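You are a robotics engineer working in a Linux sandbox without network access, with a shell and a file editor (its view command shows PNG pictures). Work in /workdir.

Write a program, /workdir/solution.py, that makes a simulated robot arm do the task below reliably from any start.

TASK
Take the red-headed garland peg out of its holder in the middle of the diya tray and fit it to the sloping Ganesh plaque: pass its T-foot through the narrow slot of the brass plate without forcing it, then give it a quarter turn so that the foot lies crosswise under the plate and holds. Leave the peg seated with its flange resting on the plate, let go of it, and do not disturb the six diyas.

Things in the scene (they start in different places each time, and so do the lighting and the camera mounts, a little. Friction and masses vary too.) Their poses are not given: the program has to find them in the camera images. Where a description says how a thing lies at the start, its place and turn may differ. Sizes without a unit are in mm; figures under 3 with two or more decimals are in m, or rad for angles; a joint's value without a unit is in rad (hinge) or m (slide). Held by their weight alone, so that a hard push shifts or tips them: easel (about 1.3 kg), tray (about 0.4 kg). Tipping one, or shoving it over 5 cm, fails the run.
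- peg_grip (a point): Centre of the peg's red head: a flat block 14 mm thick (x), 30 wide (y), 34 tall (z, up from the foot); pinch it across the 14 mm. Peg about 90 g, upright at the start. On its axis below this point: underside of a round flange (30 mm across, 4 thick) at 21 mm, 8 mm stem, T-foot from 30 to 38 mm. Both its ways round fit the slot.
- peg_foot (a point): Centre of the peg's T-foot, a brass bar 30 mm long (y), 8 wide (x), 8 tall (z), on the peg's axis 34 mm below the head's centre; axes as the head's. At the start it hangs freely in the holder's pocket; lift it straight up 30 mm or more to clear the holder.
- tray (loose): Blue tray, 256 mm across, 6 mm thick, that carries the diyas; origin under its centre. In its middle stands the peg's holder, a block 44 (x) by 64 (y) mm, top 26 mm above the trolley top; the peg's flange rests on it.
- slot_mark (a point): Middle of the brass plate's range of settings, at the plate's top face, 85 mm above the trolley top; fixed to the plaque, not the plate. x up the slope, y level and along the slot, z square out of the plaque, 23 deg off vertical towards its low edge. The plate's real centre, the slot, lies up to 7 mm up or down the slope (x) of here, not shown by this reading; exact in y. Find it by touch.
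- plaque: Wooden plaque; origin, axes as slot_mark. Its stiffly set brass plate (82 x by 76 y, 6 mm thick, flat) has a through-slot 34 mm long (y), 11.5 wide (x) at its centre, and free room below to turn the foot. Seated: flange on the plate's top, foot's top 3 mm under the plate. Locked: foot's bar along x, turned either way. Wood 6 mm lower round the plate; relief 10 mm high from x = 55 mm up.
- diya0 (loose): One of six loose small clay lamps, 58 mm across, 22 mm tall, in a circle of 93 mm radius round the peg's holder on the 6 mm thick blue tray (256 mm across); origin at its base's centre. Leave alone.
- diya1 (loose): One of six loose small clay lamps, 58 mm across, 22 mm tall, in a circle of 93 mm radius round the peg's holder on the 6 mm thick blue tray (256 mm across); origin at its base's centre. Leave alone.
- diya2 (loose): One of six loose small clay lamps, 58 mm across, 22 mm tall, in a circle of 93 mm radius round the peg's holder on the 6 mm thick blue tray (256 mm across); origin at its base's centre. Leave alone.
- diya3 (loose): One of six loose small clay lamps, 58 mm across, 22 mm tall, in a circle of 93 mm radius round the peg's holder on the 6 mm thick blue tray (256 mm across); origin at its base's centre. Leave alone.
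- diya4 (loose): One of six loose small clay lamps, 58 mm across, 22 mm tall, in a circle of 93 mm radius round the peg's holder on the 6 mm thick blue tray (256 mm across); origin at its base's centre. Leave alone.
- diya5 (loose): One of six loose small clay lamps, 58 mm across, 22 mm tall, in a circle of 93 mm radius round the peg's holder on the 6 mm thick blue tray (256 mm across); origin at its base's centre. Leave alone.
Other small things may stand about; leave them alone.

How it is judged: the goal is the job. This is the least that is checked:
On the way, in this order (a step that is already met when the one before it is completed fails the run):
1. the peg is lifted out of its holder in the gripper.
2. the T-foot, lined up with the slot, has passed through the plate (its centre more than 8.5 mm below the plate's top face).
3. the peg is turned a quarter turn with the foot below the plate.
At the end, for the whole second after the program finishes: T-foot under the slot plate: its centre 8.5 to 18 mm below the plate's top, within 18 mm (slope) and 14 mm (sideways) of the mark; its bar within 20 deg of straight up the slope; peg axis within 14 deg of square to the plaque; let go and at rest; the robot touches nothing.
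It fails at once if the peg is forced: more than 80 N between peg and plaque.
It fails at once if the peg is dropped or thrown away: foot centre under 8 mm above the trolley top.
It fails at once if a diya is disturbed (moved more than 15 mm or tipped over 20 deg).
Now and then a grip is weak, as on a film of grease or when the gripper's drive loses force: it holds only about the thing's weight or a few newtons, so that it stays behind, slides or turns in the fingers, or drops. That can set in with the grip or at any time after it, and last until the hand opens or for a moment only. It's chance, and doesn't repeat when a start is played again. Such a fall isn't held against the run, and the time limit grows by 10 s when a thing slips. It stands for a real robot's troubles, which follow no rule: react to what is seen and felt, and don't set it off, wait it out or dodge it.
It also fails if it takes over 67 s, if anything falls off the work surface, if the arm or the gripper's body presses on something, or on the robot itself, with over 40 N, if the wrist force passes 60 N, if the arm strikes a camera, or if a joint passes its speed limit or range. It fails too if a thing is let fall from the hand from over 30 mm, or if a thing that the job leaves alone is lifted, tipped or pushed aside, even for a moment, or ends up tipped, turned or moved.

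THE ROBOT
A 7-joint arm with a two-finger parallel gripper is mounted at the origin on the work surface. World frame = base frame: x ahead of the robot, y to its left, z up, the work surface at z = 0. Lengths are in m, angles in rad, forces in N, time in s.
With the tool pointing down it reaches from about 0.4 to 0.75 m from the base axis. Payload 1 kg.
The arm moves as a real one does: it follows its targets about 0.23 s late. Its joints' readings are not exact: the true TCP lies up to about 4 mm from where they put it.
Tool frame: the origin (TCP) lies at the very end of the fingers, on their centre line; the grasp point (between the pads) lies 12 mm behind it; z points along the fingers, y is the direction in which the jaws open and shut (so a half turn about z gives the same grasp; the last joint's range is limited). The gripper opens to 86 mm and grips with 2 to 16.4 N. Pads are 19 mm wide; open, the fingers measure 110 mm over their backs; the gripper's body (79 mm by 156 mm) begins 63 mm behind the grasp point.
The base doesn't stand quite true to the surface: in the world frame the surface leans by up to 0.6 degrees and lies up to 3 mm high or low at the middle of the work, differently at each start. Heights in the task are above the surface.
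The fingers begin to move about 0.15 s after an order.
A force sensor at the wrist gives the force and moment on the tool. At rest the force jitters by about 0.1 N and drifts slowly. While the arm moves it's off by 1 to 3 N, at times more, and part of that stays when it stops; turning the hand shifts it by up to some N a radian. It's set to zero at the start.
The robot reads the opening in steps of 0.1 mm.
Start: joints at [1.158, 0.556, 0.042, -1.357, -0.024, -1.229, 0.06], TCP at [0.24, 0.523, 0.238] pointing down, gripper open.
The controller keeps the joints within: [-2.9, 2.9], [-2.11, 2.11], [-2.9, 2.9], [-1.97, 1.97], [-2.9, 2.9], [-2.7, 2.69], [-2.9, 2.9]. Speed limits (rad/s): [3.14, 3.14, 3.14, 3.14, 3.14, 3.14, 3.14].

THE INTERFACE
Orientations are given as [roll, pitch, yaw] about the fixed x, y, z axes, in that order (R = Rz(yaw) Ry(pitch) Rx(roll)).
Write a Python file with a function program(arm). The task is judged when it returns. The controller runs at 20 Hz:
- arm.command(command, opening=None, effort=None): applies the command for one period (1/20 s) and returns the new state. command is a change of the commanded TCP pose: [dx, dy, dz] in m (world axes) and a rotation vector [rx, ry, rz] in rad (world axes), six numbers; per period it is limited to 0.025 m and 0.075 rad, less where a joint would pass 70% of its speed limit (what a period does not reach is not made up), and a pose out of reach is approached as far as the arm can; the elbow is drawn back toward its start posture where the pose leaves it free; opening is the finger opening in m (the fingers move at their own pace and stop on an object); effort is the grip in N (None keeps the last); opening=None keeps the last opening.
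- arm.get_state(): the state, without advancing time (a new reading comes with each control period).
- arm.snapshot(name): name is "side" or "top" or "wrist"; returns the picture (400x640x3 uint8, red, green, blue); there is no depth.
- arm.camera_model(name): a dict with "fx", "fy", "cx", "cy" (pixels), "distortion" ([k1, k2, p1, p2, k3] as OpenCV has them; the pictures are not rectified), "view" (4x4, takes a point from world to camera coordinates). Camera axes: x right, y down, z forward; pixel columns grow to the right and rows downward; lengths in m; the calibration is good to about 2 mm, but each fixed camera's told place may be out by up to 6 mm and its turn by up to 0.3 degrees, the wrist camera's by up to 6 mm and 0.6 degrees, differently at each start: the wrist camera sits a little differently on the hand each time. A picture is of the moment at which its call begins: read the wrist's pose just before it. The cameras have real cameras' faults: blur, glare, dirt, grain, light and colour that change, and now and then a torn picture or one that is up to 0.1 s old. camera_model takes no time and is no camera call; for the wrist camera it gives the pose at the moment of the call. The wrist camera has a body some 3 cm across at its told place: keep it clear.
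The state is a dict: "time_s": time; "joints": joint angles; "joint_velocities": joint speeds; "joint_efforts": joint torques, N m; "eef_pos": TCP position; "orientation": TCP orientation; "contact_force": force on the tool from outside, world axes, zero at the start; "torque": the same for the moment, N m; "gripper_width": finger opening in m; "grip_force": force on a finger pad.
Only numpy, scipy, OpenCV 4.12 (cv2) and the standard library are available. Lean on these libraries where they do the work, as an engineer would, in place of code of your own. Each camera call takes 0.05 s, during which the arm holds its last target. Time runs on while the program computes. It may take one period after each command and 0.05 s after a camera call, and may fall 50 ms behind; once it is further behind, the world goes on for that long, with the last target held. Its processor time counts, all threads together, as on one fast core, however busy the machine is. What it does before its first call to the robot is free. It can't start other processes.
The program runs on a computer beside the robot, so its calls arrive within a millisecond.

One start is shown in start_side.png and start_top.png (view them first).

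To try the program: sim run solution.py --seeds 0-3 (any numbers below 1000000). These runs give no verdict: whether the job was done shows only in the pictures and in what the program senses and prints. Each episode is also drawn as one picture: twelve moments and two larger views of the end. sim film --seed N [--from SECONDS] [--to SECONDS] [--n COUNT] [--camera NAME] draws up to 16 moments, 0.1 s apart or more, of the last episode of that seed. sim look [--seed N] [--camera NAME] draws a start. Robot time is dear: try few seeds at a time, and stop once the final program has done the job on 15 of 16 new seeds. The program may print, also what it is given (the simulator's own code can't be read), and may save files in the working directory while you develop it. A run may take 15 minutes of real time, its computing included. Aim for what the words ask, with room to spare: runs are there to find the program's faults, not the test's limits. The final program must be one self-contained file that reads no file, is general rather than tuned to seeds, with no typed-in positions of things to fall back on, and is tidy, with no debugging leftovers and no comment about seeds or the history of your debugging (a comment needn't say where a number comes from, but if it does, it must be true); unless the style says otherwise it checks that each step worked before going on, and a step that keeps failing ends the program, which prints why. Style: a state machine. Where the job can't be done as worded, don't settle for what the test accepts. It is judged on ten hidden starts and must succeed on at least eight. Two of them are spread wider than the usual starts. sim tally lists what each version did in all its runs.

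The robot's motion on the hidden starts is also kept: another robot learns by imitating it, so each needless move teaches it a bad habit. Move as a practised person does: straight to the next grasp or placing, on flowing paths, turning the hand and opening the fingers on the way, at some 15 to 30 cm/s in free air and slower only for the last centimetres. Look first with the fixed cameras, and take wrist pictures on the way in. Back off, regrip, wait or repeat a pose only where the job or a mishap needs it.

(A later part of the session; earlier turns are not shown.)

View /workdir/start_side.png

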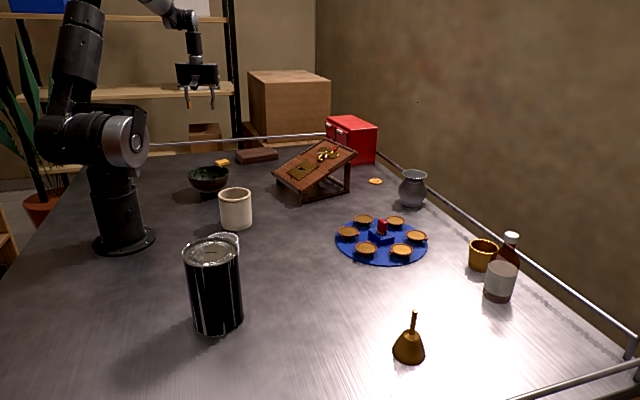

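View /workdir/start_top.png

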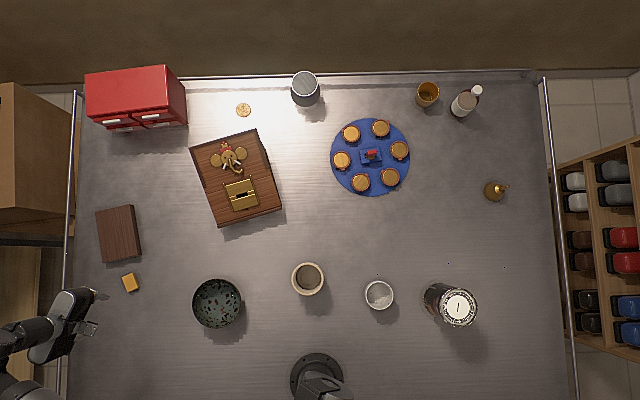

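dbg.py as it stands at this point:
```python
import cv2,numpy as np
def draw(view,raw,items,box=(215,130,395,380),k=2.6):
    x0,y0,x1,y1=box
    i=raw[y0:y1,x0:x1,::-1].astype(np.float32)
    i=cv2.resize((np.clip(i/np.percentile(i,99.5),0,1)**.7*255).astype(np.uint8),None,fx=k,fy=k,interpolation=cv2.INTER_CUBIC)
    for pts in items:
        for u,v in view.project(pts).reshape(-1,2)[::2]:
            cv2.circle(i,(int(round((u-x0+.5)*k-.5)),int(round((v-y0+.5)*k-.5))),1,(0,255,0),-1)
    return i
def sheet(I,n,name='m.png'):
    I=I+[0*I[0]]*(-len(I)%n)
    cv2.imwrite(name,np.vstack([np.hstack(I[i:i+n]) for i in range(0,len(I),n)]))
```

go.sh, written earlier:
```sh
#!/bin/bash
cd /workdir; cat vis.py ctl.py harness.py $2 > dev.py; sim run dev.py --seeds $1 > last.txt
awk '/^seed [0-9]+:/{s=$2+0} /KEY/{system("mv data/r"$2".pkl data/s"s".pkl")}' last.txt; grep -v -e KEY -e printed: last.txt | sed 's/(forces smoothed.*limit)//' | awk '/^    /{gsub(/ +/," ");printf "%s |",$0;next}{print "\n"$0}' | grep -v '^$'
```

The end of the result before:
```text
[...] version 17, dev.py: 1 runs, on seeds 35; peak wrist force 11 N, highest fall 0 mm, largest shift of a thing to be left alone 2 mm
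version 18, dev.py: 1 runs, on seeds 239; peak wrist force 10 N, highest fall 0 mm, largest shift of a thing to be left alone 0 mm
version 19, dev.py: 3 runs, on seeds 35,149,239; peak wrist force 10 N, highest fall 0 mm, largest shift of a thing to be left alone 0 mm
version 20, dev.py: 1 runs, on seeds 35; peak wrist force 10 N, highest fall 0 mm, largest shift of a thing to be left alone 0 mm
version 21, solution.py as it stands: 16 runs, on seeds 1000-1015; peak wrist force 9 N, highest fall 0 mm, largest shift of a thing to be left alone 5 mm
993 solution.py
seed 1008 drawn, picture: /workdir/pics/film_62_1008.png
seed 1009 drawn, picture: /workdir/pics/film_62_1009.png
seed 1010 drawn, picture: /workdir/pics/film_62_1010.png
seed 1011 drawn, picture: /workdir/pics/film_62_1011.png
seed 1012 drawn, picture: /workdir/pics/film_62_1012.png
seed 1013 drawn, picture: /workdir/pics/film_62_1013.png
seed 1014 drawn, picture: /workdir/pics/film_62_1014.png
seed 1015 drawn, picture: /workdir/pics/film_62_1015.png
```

```bash
cd /workdir; sim tally --help; sim --help; sim film --help; cat fin_all.txt | grep -v '^  ' | head -70; ls pics | tail -40; ls *.py
```

```bash
cd /workdir; cat ctl.py
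```

```text
usage: sim tally [-h] [program]

positional arguments:
  program

options:
  -h, --help  show this help message and exit
usage: sim [-h] {run,look,film,tally} ...

positional arguments:
  {run,look,film,tally}

options:
  -h, --help            show this help message and exit
usage: sim film [-h] [--seed SEED] [--from START] [--to STOP] [--n N]
                [--camera CAMERA]

options:
  -h, --help       show this help message and exit
  --seed SEED
  --from START
  --to STOP
  --n N
  --camera CAMERA
seed 1000: ran (14.65 s, 0.05 s of it while the program computed)
seed 1001: ran (15.3 s)
seed 1002: ran (14.05 s)
seed 1003: ran (17.7 s)
seed 1004: ran (15.9 s)
seed 1005: ran (14.95 s)
seed 1006: ran (15.3 s)
seed 1007: ran (13.3 s)
seed 1000 drawn, picture: /workdir/pics/film_54_1000.png
seed 1001 drawn, picture: /workdir/pics/film_54_1001.png
seed 1002 drawn, picture: /workdir/pics/film_54_1002.png
seed 1003 drawn, picture: /workdir/pics/film_54_1003.png
seed 1004 drawn, picture: /workdir/pics/film_54_1004.png
seed 1005 drawn, picture: /workdir/pics/film_54_1005.png
seed 1006 drawn, picture: /workdir/pics/film_54_1006.png
seed 1007 drawn, picture: /workdir/pics/film_54_1007.png
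8 run
seed 1008: ran (16.55 s)
seed 1009: ran (24.65 s)
seed 1010: ran (14.7 s)
seed 1011: ran (14.65 s)
seed 1012: ran (14.75 s)
seed 1013: ran (15.25 s)
seed 1014: ran (13.95 s, 0.05 s of it while the program computed)
seed 1015: ran (14.15 s)
seed 1008 drawn, picture: /workdir/pics/film_62_1008.png
seed 1009 drawn, picture: /workdir/pics/film_62_1009.png
seed 1010 drawn, picture: /workdir/pics/film_62_1010.png
seed 1011 drawn, picture: /workdir/pics/film_62_1011.png
seed 1012 drawn, picture: /workdir/pics/film_62_1012.png
seed 1013 drawn, picture: /workdir/pics/film_62_1013.png
seed 1014 drawn, picture: /workdir/pics/film_62_1014.png
seed 1015 drawn, picture: /workdir/pics/film_62_1015.png
8 run
look_46.png
look_47.png
look_48.png
look_49.png
look_5.png
look_50.png
look_51.png
look_52.png
look_53.png
look_54.png
look_55.png
look_56.png
look_57.png
look_58.png
look_59.png
look_6.png
look_60.png
look_61.png
look_62.png
look_63.png
look_64.png
look_65.png
look_66.png
look_67.png
look_68.png
look_69.png
look_7.png
look_70.png
look_71.png
look_72.png
look_73.png
look_74.png
look_75.png
look_76.png
look_77.png
look_78.png
look_79.png
look_8.png
look_80.png
look_9.png
ctl.py
dbg.py
dev.py
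ease.py
ed.py
harness.py
i1.py
i2.py
i3.py
i4.py
i5.py
inj.py
kin.py
lg.py
probe0.py
probe1.py
reg.py
show.py
solution.py
summ.py
t0.py
t1.py
t10.py
t11.py
t2.py
t3.py
t4.py
t5.py
t6.py
t7.py
t8.py
t9.py
tr.py
vis.py
```

```text


# ---------------------------------------------------------------- motion

PERIOD = 0.05
CRUISE, ACCELERATION, TURN_RATE = 0.28, 0.55, 1.15  # m/s, m/s^2, rad/s
OPENING, EFFORT = 44 * MM, 16.4
GRIP_DEPTH = 9 * MM       # fingertips below the head's centre
FLANGE_DEPTH = 21 * MM    # flange's underside below the head's centre
FOOT_DEPTH = 38 * MM      # foot's underside below the head's centre
HOVER = 36 * MM           # above the grasp, with the fingertips just clear of the head
INSERT_SPEED, TOUCH_SPEED = 0.022, 0.009
TOUCH = 2.0               # N


def smooth(share):
    share = np.clip(share, 0, 1)
    return share * share * (3 - 2 * share)


def difference(to, start):
    """The step that `moved` needs to take `start` to `to`."""
    return np.r_[to[:3, 3] - start[:3, 3], Rotation.from_matrix(to[:3, :3] @ start[:3, :3].T).as_rotvec()]


def limited(vector, length):
    return vector * min(1, length / (np.linalg.norm(vector) + 1e-12))


def median_pose(poses):
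    return moved(poses[-1], np.median([difference(p, poses[-1]) for p in poses], 0))


def bearing_of(frame):
    return np.arctan2(frame[1, 3], frame[0, 3])


def unwound_yaw(tool):
    """The tool's yaw counted as the last joint turns, within a half turn of the arm's own bearing."""
    return bearing_of(tool) + (yaw_of(tool) - bearing_of(tool) + np.pi) % (2 * np.pi) - np.pi


def curve(guide):
    """Points along a smooth curve from the first guide point to the last, drawn towards the others."""
    degree = min(3, len(guide) - 1)
    knots = np.r_[[0] * degree, np.linspace(0, 1, len(guide) - degree + 1), [1] * degree]
    return BSpline(knots, np.array(guide), degree)(np.linspace(0, 1, 200))


class Robot:
    """The arm, driven by absolute tool poses, with its steady tracking error trimmed out."""

    def __init__(self, arm):
        self.arm = arm
        self.state = arm.get_state()
        self.sent = self.target = self.expected = self.tool
        self.queue = deque([self.sent] * 3, maxlen=3)
        self.trim = np.zeros(6)
        self.speed = 0.0
        self.forces = deque([self.force], maxlen=6)

    @property
    def tool(self):
        return pose(self.state["eef_pos"], Rotation.from_euler("xyz", self.state["orientation"]).as_matrix())

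    @property
    def force(self):
        return np.array(self.state["contact_force"])

    @property
    def time(self):
        return self.state["time_s"]

    @property
    def width(self):
        return self.state["gripper_width"]

    def step(self, target, opening=None, trim_gain=0.0):
        """One period towards `target`; give a `trim_gain` only while the hand touches nothing."""
        change = difference(moved(target, -self.trim), self.sent)
        change = np.r_[limited(change[:3], 0.0245), limited(change[3:], 0.074)]
        before = self.state
        self.state = self.arm.command(change, opening, EFFORT)
        self.speed = np.linalg.norm(self.state["eef_pos"] - before["eef_pos"]) / (self.time - before["time_s"])
        self.target, self.sent = target, moved(self.sent, change)
        self.forces.append(self.force)
        self.queue.append(self.sent)
        self.expected = moved(self.expected, 0.33 * difference(self.queue[0], self.expected))
        error = difference(self.tool, self.expected) - self.trim
        if np.linalg.norm(error[:3] + self.trim[:3]) > 0.09:
            raise Failure("the arm cannot reach the pose asked of it")
        if trim_gain:
            # Friction and lag explain small errors; larger ones are motion that the controller left out.
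            small = np.r_[limited(error[:3], 2 * MM + 0.04 * self.speed), limited(error[3:], 0.012 + 0.2 * self.speed)]
            self.trim += trim_gain * small * (self.speed < 0.1) + np.repeat([0.25, 0.1], 3) * (error - small)

    def look(self, name):
        """A picture, and the tool's pose when it was taken."""
        self.state = self.arm.get_state()
        tool, model = self.tool, self.arm.camera_model(name)
        return View(self.arm.snapshot(name), model), tool

    def route(self, via, goal, end_speed, turn_span=(0.0, 0.7)):
        """Yield (pose, distance left) along a smooth curve guided by `via`, slowing to `end_speed`."""
        start = self.target
        points = curve([start[:3, 3], *via, goal[:3, 3]])
        gaps = np.linalg.norm(np.diff(points, axis=0), axis=1) + 1e-9
        done = np.r_[0, np.cumsum(gaps)]
        left = done[-1] - done
        yaw = unwound_yaw(goal) - unwound_yaw(start)
        tilt = difference(goal, pose(rotation=turn(yaw * Z)) @ start)[3:]
        turned = smooth((done / done[-1] - turn_span[0]) / (turn_span[1] - turn_span[0]))
        bend = np.gradient(turned, done) * np.linalg.norm(tilt + yaw * Z) + 1e-9
        speed = np.minimum(np.minimum(CRUISE, TURN_RATE / np.abs(bend)), end_speed + left / 0.45)
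        speed[0] = 0.01
        for i in range(1, len(speed)):
            acceleration = min(ACCELERATION, 0.25 + 12 * done[i])
            speed[i] = min(speed[i], np.sqrt(speed[i - 1] ** 2 + 2 * acceleration * gaps[i - 1]))
        times = np.r_[0, np.cumsum(2 * gaps / (speed[1:] + speed[:-1]))]
        table = np.c_[points, turned, left].T
        clock, last = 0.0, self.time - PERIOD
        while clock < times[-1]:
            clock, last = clock + min(self.time - last, 1.6 * PERIOD), self.time
            *position, share, distance = (np.interp(clock, times, column) for column in table)
            yield pose(position, turn(share * tilt) @ turn(share * yaw * Z) @ start[:3, :3]), distance

    def glide(self, goal, seconds, opening=None):
        start, count = self.target, max(1, round(seconds / PERIOD))
        for i in range(1, count + 1):
            self.step(moved(start, smooth(i / count) * difference(goal, start)), opening)


# ---------------------------------------------------------------- the job

def likeliest_place(misses):
    """Where on the plate the foot has the best chance of going in, given where it has not."""
    step = 0.25 * MM
    places = np.moveaxis(np.mgrid[-36:37, -36:37], 0, -1) * step
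    chance = np.exp(-np.linalg.norm(places, axis=-1) / (2 * MM))
    for miss in misses:
        chance[np.abs(places - miss).max(-1) < 1.75 * MM] *= 0.02
    chance = cv2.blur(chance, (13, 13))
    return places[np.unravel_index(np.argmax(chance), chance.shape)]


class Failure(Exception):
    """A step that kept failing."""


class Job:
    """State machine: each state is a method that returns the next state, or None at the end.

    survey -> approach -> grasp -> carry -> insert -> lock -> release -> inspect,
    with look_for_slot, feel_for_slot, put_back and look_for_peg for when a step does not work.
    """

    def __init__(self, arm):
        self.robot = Robot(arm)
        self.attempts = Counter()
        self.side = 1             # the side of the peg (its +y or -y) that the wrist camera is on
        self.grip = None          # the tool's pose in the head's frame for a grasp
        self.head = None          # the head's pose where the peg stands
        self.holder = None        # the head's pose with the peg in the middle of its holder
        self.slot = None          # the slot's centre on the plate's top face
        self.slot_guess = None    # the same as seen from above
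        self.held = None          # the head's pose in the tool frame
        self.in_slot = False
        self.pad_offsets = []
        self.slot_sightings = []
        self.foot_ends = []
        self.slip_sightings = 0
        self.misses = []          # where the foot has landed on the plate
        self.nudge = np.zeros(3)  # where the foot is aimed, from the slot's centre
        self.felt_offset = np.zeros(3)  # the plate as felt, from the plate as seen
        self.height = 0.0         # commanded height of the foot's underside over the plate
        self.rest = np.zeros(3)   # the force reading with nothing touched

    def run(self):
        state = self.survey
        while state:
            print(f"{self.robot.time:5.1f} s  {state.__name__}")
            state = state()

    def retry(self, state, reason, limit=3):
        self.attempts[reason] += 1
        if self.attempts[reason] > limit:
            raise Failure(reason)
        print(f"         {reason}")
        return state

    # ---- sensing

    def pinching(self):
        return abs(self.robot.width - 2 * HEAD_HALF[0]) < 2.5 * MM

    def firm(self):
        return self.robot.state["grip_force"] > 0.6 * EFFORT

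    def wrist_view(self):
        """A wrist picture, its camera's place corrected by where the pads were seen, and the tool's pose."""
        view, tool = self.robot.look("wrist")
        return view.carried(pose(-tool[:3, :3] @ self.pad_offset())), tool

    def pad_offset(self):
        return np.median(self.pad_offsets[-7:], 0) if self.pad_offsets else np.zeros(3)

    def sight_standing_peg(self, sightings):
        """Look for the peg in the holder or the slot; over the tray, also measure the tray and the pads."""
        view, tool = self.wrist_view()
        guess = self.head.copy()
        if not self.in_slot:
            colour, before = by_colour(view), self.pad_offset()
            offset = find_pads(colour, tool @ pose(-before), self.robot.width) if self.held is None else None
            if offset is not None:
                DBG("pads", offset / MM, 1)
                self.pad_offsets.append(offset)
                change = pose(tool[:3, :3] @ (before - self.pad_offset()))
                view, colour = view.carried(change), colour.carried(change)
            tray = find_tray(colour, pose(self.holder[:3, 3] - (HEAD_HEIGHT - TRAY_TOP) * Z))
            if tray is not None:
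                DBG("tray", tray[:3, 3] / MM, 1, "tcp", tool[:3, 3] / MM)
                guess[:3, 3] = self.holder[:3, 3] = tray[:3, 3] + (HEAD_HEIGHT - TRAY_TOP) * Z
        head = find_standing_head(view, guess, 0.72 if self.in_slot else 0.6)
        if head is not None:
            DBG("head", head[:3, 3] / MM, np.degrees(yaw_of(head)), draw=(view, [apply(head, head_outline(view, head))]))
            sightings.append(head)
            self.head = median_pose(sightings[-3:])

    def sight_held_peg(self, view, tool):
        """Follow the peg in the fingers; True once two pictures running show that it has slid."""
        hand = view.carried(np.linalg.inv(tool))
        held = find_slid_head(hand, self.held)
        DBG("slid", held if held is None else held[:3, 3] / MM, draw=(hand, [apply(h, head_outline(hand, h)) for h in [self.held if held is None else held]]))
        self.slip_sightings = 0 if held is None else self.slip_sightings + 1
        if self.slip_sightings >= 2:
            self.held, self.foot_ends = held, []
        return self.slip_sightings >= 2

    def sight_slot(self, view, tool):
        """Measure the slot and, once the slot lies behind it, the end of the foot."""
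        hidden_by_peg = self.side * apply(np.linalg.inv(self.slot), tool[:3, 3])[1] > 30 * MM
        slot = None if hidden_by_peg else find_slot(view, self.slot_guess, self.side, tool)
        if slot is not None:
            DBG("slot", slot[:3, 3] / MM, np.degrees(yaw_of(slot)), 1, "tcp", apply(np.linalg.inv(slot), tool[:3, 3]) / MM)
            self.slot_sightings.append(slot @ pose(self.felt_offset))
        if len(self.slot_sightings) < 2:
            return
        self.slot = median_pose(self.slot_sightings[-7:])
        to_slot = np.linalg.inv(self.slot)
        end = find_foot_end(view.carried(to_slot), to_slot @ tool @ self.held, self.side)
        DBG("foot", end and end / MM)
        if end is not None:
            self.foot_ends.append(end)
        if len(self.foot_ends) >= 2 and min(np.abs(self.foot_ends[-2:])) > 3.5 * MM:
            swing = self.side * self.foot_ends[-1] / FOOT_DEPTH
            self.held, self.foot_ends = self.held @ pose(rotation=turn(swing * X)), []

    def tip_height(self):
        return apply(np.linalg.inv(self.slot), self.robot.tool[:3, 3])[2]

    def foot(self):
        """Middle of the foot's underside in the slot's frame."""
        return apply(np.linalg.inv(self.slot) @ self.robot.tool @ self.held, self.foot_on_head())

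    def foot_on_head(self):
        """Middle of the foot's underside in the head's frame, allowing for the pictures' small bias."""
        outward = np.median(self.foot_ends[-3:]) - 0.4 * MM if self.foot_ends else 0.8 * MM
        return self.side * outward * Y - FOOT_DEPTH * Z

    def angle_in_slot(self):
        return yaw_of(np.linalg.inv(self.slot) @ self.robot.tool @ self.held)

    def seated_head(self):
        """The head's pose if the peg were seated in the slot, turned as the hand has it."""
        return self.slot @ pose(FLANGE_DEPTH * Z, turn(self.angle_in_slot() * Z))

    def crosswise(self, degrees):
        return abs(self.head[:3, 1] @ self.slot[:3, 0]) > np.cos(np.radians(degrees))

    def over_holder(self):
        return np.linalg.norm((self.robot.tool - self.holder)[:2, 3]) < 15 * MM

    def press(self):
        return (self.robot.force - self.rest) @ self.slot[:3, 2]

    # ---- planning

    def at_slot(self, height, angle=0.0):
        """Tool pose that has the foot's underside `height` above the plate, turned by `angle`."""
        foot = self.slot @ pose(self.nudge + height * Z, turn(angle * Z))
        return foot @ pose(-self.foot_on_head()) @ np.linalg.inv(self.held)

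    def within_wrist_range(self, head):
        """The head's pose, or its twin a half turn round, whichever the last joint reaches more easily."""
        easy = np.cos(yaw_of(head) - bearing_of(head) + self.side * np.radians(25)) > 0
        return head if easy else head @ pose(rotation=turn(np.pi * Z))

    def give_way(self, tolerated):
        """Yield along the plate to any sideways force beyond `tolerated` newtons."""
        force = (self.robot.force - self.rest) @ self.slot[:3, :2]
        self.nudge[:2] += 0.06 * MM * np.clip(force - np.clip(force, -tolerated, tolerated), -5, 5)

    def over_plaque(self, via, goal, lifts, clearance):
        """`via` with points raised (`lifts`: index to direction) until the way clears the plaque."""
        via = np.array(via)
        for _ in range(12):
            way = curve([self.robot.target[:3, 3], *via, goal[:3, 3]])
            x, y, z = apply(np.linalg.inv(self.slot), way).T
            above = (np.abs(x - 0.045) < 0.17) & (np.abs(y) < 0.14) & (np.hypot(x, y) > 0.03)
            if np.all(z[above] > clearance):
                break
            for index, direction in lifts.items():
                via[index] += 0.01 * direction
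        return via

    # ---- states

    def survey(self):
        """Find the peg and the plaque from above and choose the grasp."""
        found = survey(self.robot.look("top")[0])
        if found is None:
            return self.retry(self.survey, "tray or plaque not found from above", 6)
        head, self.slot = found
        self.slot_guess = self.slot
        # Of the two grasps a half turn apart, take the one that keeps the last joint in range.
        # Close to the base the elbow swings out, which uses up more of that range.
        elbow_swing = np.clip(12 * (0.575 - np.hypot(*self.slot[:2, 3])), 0, 1.1)
        self.side = -1 if 1.65 * (yaw_of(self.slot) - bearing_of(self.slot)) + elbow_swing > 1.05 else 1
        self.head, self.holder = self.within_wrist_range(head), head.copy()
        self.grip = pose(-GRIP_DEPTH * Z, turn(self.side * np.pi / 2 * Z) @ turn(np.pi * X))
        return self.approach

    def approach(self):
        """Come in over the standing peg, correcting its pose from wrist pictures on the way."""
        robot, planned, up = self.robot, self.head, self.head[:3, 2]
        hover = pose(HOVER * up) @ planned @ self.grip
        away = np.linalg.norm(apply(np.linalg.inv(planned), robot.target[:3, 3])[:2])
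        sightings, shift, looked = [], np.zeros(6), 0.0
        if away > 8 * MM or (robot.target - hover)[:3, 3] @ up > 0:
            via = [hover[:3, 3] + min(away, rise) * up for rise in (0.13, 0.08)]
            for target, left in robot.route(self.over_plaque(via, hover, {0: up}, 0.045), hover, 0.045):
                if left < 0.11 and robot.time - looked > 0.14:
                    looked = robot.time
                    self.sight_standing_peg(sightings)
                shift += 0.3 * (difference(self.head, planned) - shift)
                robot.step(moved(target, shift), OPENING, 0.1)
        for _ in range(16):
            if len(sightings) >= 3 and np.linalg.norm(difference(sightings[-1], self.head)[:3]) < 2.5 * MM:
                gap = difference(self.head @ self.grip, robot.target)
                if np.linalg.norm(np.cross(gap[:3], up)) > 8 * MM or np.linalg.norm(gap[3:]) > 0.2:
                    robot.glide(pose(HOVER * up) @ self.head @ self.grip, 0.5 + np.linalg.norm(gap[3:]))
                return self.grasp
            self.sight_standing_peg(sightings)
            robot.step(robot.target, OPENING)
        raise Failure("peg not seen standing where it should be")

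    def grasp(self):
        """Come down round the head, pinch it, and check the width and force of the grip."""
        robot, goal, up = self.robot, self.head @ self.grip, self.head[:3, 2]
        gap = difference(robot.target, goal)
        drop = np.r_[(gap[:3] @ up) * up, 0, 0, 0]
        self.rest = np.mean(robot.forces, 0)
        count = 12 if np.linalg.norm(drop) > 10 * MM else 5
        openings = [OPENING] * (count - 1) + [mm * MM for mm in (32, 26, 22, 19, 16, 13)]
        for i, opening in enumerate(openings, 1):
            share = min(i / count, 1)
            to_go = 1 - smooth(share) - 0.8 * share * (1 - share) ** 2
            robot.step(moved(goal, to_go * drop + (1 - smooth(3 * share)) * (gap - drop)), opening, 0.12)
            if (robot.force - self.rest) @ up > 6:
                robot.glide(pose(HOVER * up) @ goal, 0.6, OPENING)
                return self.retry(self.approach, "fingers met something on the way down")
        for _ in range(10):
            robot.step(goal, 0.0)
            if self.pinching() and self.firm():
                self.held, self.foot_ends, self.slip_sightings = np.linalg.inv(self.grip), [], 0
                self.held[[0, 2], 3] = (np.linalg.inv(robot.tool) @ self.head)[[0, 2], 3]
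                DBG("held", self.held[:3, 3] / MM, robot.trim / MM)
                return self.lock if self.in_slot else self.carry
        robot.glide(goal, 0.35, OPENING)
        return self.retry(self.approach, "no firm grip on the head")

    def carry(self):
        """Lift the peg and bring it over the slot, watching the peg and then the slot."""
        robot, normal = self.robot, self.slot[:3, 2]
        self.height, self.nudge = 5 * MM, np.zeros(3)
        planned = self.at_slot(self.height)
        start, end = robot.target[:3, 3], planned[:3, 3]
        via = [start + rise * Z for rise in (0.04, 0.08, 0.13)]
        via += [end + rise * normal for rise in (0.085, 0.055, 0.03)]
        via = self.over_plaque(via, planned, {2: Z, 3: normal}, 0.065)
        shift, looked = np.zeros(6), robot.time + 0.2
        for target, left in robot.route(via, planned, INSERT_SPEED, (0.13, 0.85)):
            slid, near = False, left < 0.06
            if robot.time - looked > (0.14 if near or self.slip_sightings else 0.29):
                looked = robot.time
                view, tool = self.wrist_view()
                slid = self.sight_held_peg(view, tool)
                if near:
                    self.sight_slot(view, tool)
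            shift += 0.35 * (difference(self.at_slot(self.height), planned) - shift)
            robot.step(moved(target, shift), trim_gain=0.04 * (left < 0.15))
            if left > 0.015:
                self.rest = np.median(robot.forces, 0)
            elif self.press() > 3 * TOUCH:
                self.height = self.foot()[2]
                break
            if not self.pinching():
                return self.retry(self.look_for_peg, "peg slipped out of the fingers")
            if (slid or not self.firm()) and self.over_holder():
                return self.retry(self.put_back, "grip gave way on lifting")
            if left < 0.015 and len(self.slot_sightings) < 2:
                return self.look_for_slot
        return self.insert

    def look_for_slot(self):
        """Hold the peg high enough to see the whole plate, then come down to it."""
        self.robot.glide(pose(-self.side * 0.02 * self.slot[:3, 1]) @ self.at_slot(0.07), 0.8)
        for _ in range(20):
            self.sight_slot(*self.wrist_view())
            if len(self.slot_sightings) >= 5:
                self.robot.glide(self.at_slot(self.height), 1.2)
                return self.insert
        raise Failure("slot not seen by the wrist camera")

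    def insert(self):
        """Lower the peg square to the plate until it touches, and tell the flange from the foot."""
        robot, waited = self.robot, 0
        while self.tip_height() > 0 and self.height > -50 * MM:
            foot = self.foot()
            clear = foot[2] > 2 * MM and self.height > 0
            if not clear:
                self.give_way(1.5)
            elif not self.misses and self.press() < 2 * TOUCH:
                self.rest = np.median(robot.forces, 0)
            if clear and self.height < 4 * MM and np.hypot(*(foot - self.nudge)[:2]) > 1.3 * MM and waited < 20:
                waited += 1
                if waited % 4 == 0 and not self.misses:
                    self.sight_slot(*self.wrist_view())
            else:
                passing = foot[2] < -3 * MM and self.height > -14 * MM
                self.height -= PERIOD * (INSERT_SPEED if self.height > 2 * MM or passing else TOUCH_SPEED)
            robot.step(self.at_slot(self.height), trim_gain=0.08 * clear)
            DBG("ins", self.height / MM, self.foot() / MM, (robot.force - self.rest) @ self.slot[:3, :3])
            if not self.pinching():
                return self.retry(self.look_for_peg, "peg slipped out of the fingers")
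            if self.press() > (2 * TOUCH if clear or robot.speed > 1.5 * TOUCH_SPEED else TOUCH):
                break
        else:
            raise Failure("no plate felt under the peg")
        robot.step(self.at_slot(self.foot()[2] + 0.3 * MM))
        DBG("touch", self.foot() / MM, self.tip_height() / MM, waited, self.foot_on_head() / MM)
        # With the foot on the plate the flange would keep the fingertips 21 mm up.
        if self.tip_height() < 17 * MM:
            return self.lock
        for _ in range(2):
            self.sight_held_peg(*self.wrist_view())
        if -23 * MM < self.foot()[2] < -12 * MM:
            return self.lock
        return self.retry(self.feel_for_slot, "foot landed on the plate", 12)

    def feel_for_slot(self):
        """Ease the foot off the plate and aim for the likeliest place that no touch has ruled out."""
        robot, touch = self.robot, self.foot()
        robot.glide(robot.target, 0.15)
        if self.press() < TOUCH and self.foot()[2] < touch[2] - 0.5 * MM:
            self.height = self.foot()[2]
            return self.insert
        if not self.misses:
            # The touch gives the plate's true distance: move the slot along the camera's line of sight.
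            sight = Z + self.side * np.tan(np.radians(20)) * Y
            self.felt_offset = np.clip(touch[2], -4 * MM, 15 * MM) * sight
            self.slot = self.slot @ pose(self.felt_offset)
        self.misses.append(self.foot()[:2])
        self.height, self.nudge = 5 * MM, np.r_[likeliest_place(self.misses), 0]
        robot.glide(self.at_slot(16 * MM), 0.5)
        # A touch can shift the easel, so the slot is measured afresh.
        self.slot_sightings = []
        for _ in range(6):
            self.sight_slot(*self.wrist_view())
            robot.step(self.at_slot(16 * MM))
        robot.glide(self.at_slot(self.height), 0.35)
        return self.insert

    def lock(self):
        """Turn the peg crosswise about its own axis, the flange barely touching so as not to drag the easel."""
        robot, self.in_slot = self.robot, True
        start = self.angle_in_slot()
        sweep = -self.side * np.pi / 2 - start
        seat = self.foot()[2]
        self.height = seat + 0.9 * MM
        count = int(1.1 * abs(sweep) / PERIOD) + 1
        for i in range(1, count + 5):
            self.give_way(3)
            self.nudge[1] -= 0.04 * self.foot()[1]
            lifted = max(self.foot()[2] - seat - 0.4 * MM, 0)
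            self.height += 0.035 * MM * np.clip(self.press() - 1, 0, 3) - 0.1 * lifted
            self.height = np.clip(self.height, seat - MM, seat + 4.5 * MM)
            robot.step(self.at_slot(self.height, start + sweep * smooth(i / count)))
            DBG("turn", self.height / MM, self.foot() / MM, (robot.force - self.rest) @ self.slot[:3, :3], robot.width / MM)
        self.head = self.seated_head()
        if self.pinching() and not self.crosswise(5):
            return self.retry(self.lock, "quarter turn not completed", 2)
        return self.release

    def release(self):
        """Open the fingers and draw the hand back along the peg's axis."""
        robot = self.robot
        for _ in range(20):
            robot.step(robot.target, OPENING)
            if robot.width > 20 * MM:
                robot.glide(pose(0.06 * self.slot[:3, 2]) @ robot.target, 0.7)
                return self.inspect
        raise Failure("fingers did not open")

    def inspect(self):
        """Check by eye that the peg stayed seated and crosswise."""
        sightings = []
        for _ in range(8):
            self.sight_standing_peg(sightings)
            if len(sightings) == 3:
                break
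        if not sightings:
            raise Failure("peg turned and let go, but the wrist camera cannot confirm it")
        x, y, _ = apply(np.linalg.inv(self.slot), self.head[:3, 3])
        DBG("end", x / MM, y / MM, np.degrees(yaw_of(np.linalg.inv(self.slot) @ self.head)))
        if abs(x) > 6 * MM or abs(y) > 10 * MM:
            raise Failure("peg is not seated in the middle of the slot")
        if not self.crosswise(13):
            return self.retry(self.approach, "peg is not crosswise", 2)
        print("Peg seated, locked and let go.")
        return None

    def put_back(self):
        """Stand the peg in its holder again and open the hand for a fresh grip."""
        robot = self.robot
        goal = pose(self.holder[:3, 3], self.head[:3, :3]) @ np.linalg.inv(self.held)
        robot.glide(robot.tool, 0.15)
        over = np.r_[goal[:2, 3], robot.target[2, 3]]
        for target, _ in robot.route([over], goal, 0.03):
            robot.step(target)
            if not self.pinching():
                return self.look_for_peg
            if (robot.force - self.rest)[2] > 8:
                robot.step(robot.tool)
                break
        for _ in range(3):
            self.sight_held_peg(*self.wrist_view())
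        if (robot.tool @ self.held - self.holder)[2, 3] > 12 * MM:
            return self.retry(self.carry, "foot missed the holder's pocket", 2)
        robot.glide(robot.target, 0.35, OPENING)
        return self.approach

    def look_for_peg(self):
        """After losing the peg, take it up again if it stayed in the holder or sank into the slot."""
        robot = self.robot
        over_slot = np.linalg.norm(self.foot()[:2]) < 10 * MM
        over_holder = self.over_holder()
        robot.glide(robot.tool @ pose(-0.02 * Z), 0.4, OPENING)
        if over_slot:
            self.in_slot, self.head = True, self.seated_head()
        elif not over_holder:
            raise Failure("peg fell on the way and is in neither the holder nor the slot")
        return self.approach


def program(arm):
    try:
        Job(arm).run()
    except Failure as failure:
        print(f"Stopped: {failure}")
```

```bash
cd /workdir; sim film --seed 1009 --n 2 --camera top; sim film --seed 1009 --n 2 --camera side; cat ease.py; cat go.sh; ls -t pics | head -3; python3 -c "
import cv2,glob,os
for f in sorted(glob.glob('pics/*'),key=os.path.getmtime)[-2:]: print(f,cv2.imread(f).shape)"
```

```text
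picture: /workdir/pics/part_0_1009.png
picture: /workdir/pics/part_1_1009.png
import pickle,sys
from vis import *
inv=np.linalg.inv;np.set_printoptions(precision=1,suppress=True,linewidth=200)
for s in sys.argv[1:]:
  L=pickle.load(open(f'data/s{s}.pkl','rb'));D=L['dbg']
  off=np.median([a[1] for t,a,d in D if a[0]=='pads' and a[2]>.24][-7:],0)*MM
  S=[a for t,a,d in D if a[0]=='slot'][:7];old=pose(np.median([a[1] for a in S],0)*MM,plaque_axes(np.radians(np.median([a[2] for a in S]))))
  n,st,m,im=L['pics'][-1];T=pose(st['eef_pos'],Rotation.from_euler('xyz',st['orientation']).as_matrix());v=View(im,m).carried(pose(-T[:3,:3]@off))
  E=np.concatenate([line((41,-34,0),(41,34,0),10)]+[line((-41,k*12,0),(-41,k*34,0),4) for k in(1,-1)]+[line((-60,k*101.5,-6),(25,k*101.5,-6),8) for k in(1,-1)])
  p,f=fit_edges(v,E,shift_to_edges(v,E,old,16),[4*MM]*3+[0,0,.03],(4,2));print(s,(p-old)[:3,3]/MM,'%.1f deg'%np.degrees(yaw_of(p)-yaw_of(old)),'%.1f'%f.mean())
  U=np.array([[a[1],*a[2],*a[3]] for t,a,d in D if a[0]=='turn']);print('     F',U[::4,6],'z',U[::4,3]-U[0,3],'cmd',U[::4,0]-U[0,3])
#!/bin/bash
cd /workdir; cat vis.py ctl.py harness.py $2 > dev.py; sim run dev.py --seeds $1 > last.txt
awk '/^seed [0-9]+:/{s=$2+0} /KEY/{system("mv data/r"$2".pkl data/s"s".pkl")}' last.txt; grep -v -e KEY -e printed: last.txt | sed 's/(forces smoothed.*limit)//' | awk '/^    /{gsub(/ +/," ");printf "%s |",$0;next}{print "\n"$0}' | grep -v '^$'
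part_1_1009.png
part_0_1009.png
film_62_1015.png
pics/part_0_1009.png (450, 1200, 3)
pics/part_1_1009.png (450, 1200, 3)
```

```bash
cd /workdir; cat > df.py <<'P'
import cv2,sys,subprocess,numpy as np
from dbg import sheet
O=[]
for s in sys.argv[2:]:
    f=subprocess.run(f'sim film --seed {s} --n 2 --camera {sys.argv[1]}',shell=True,capture_output=True,text=True).stdout.split()[-1]
    i=cv2.imread(f);a,b=[cv2.cvtColor(x,6).astype(np.float32) for x in(i[:,:600],i[:,600:])]
    d=np.clip(128+2.5*(b-a),0,255).astype(np.uint8);d=cv2.cvtColor(d[40:400,30:570],8);cv2.putText(d,s,(5,20),0,.7,(0,0,255),2);O.append(d)
sheet(O,4)
P
python3 df.py top $(seq 1000 1015)
```

View /workdir/m.png

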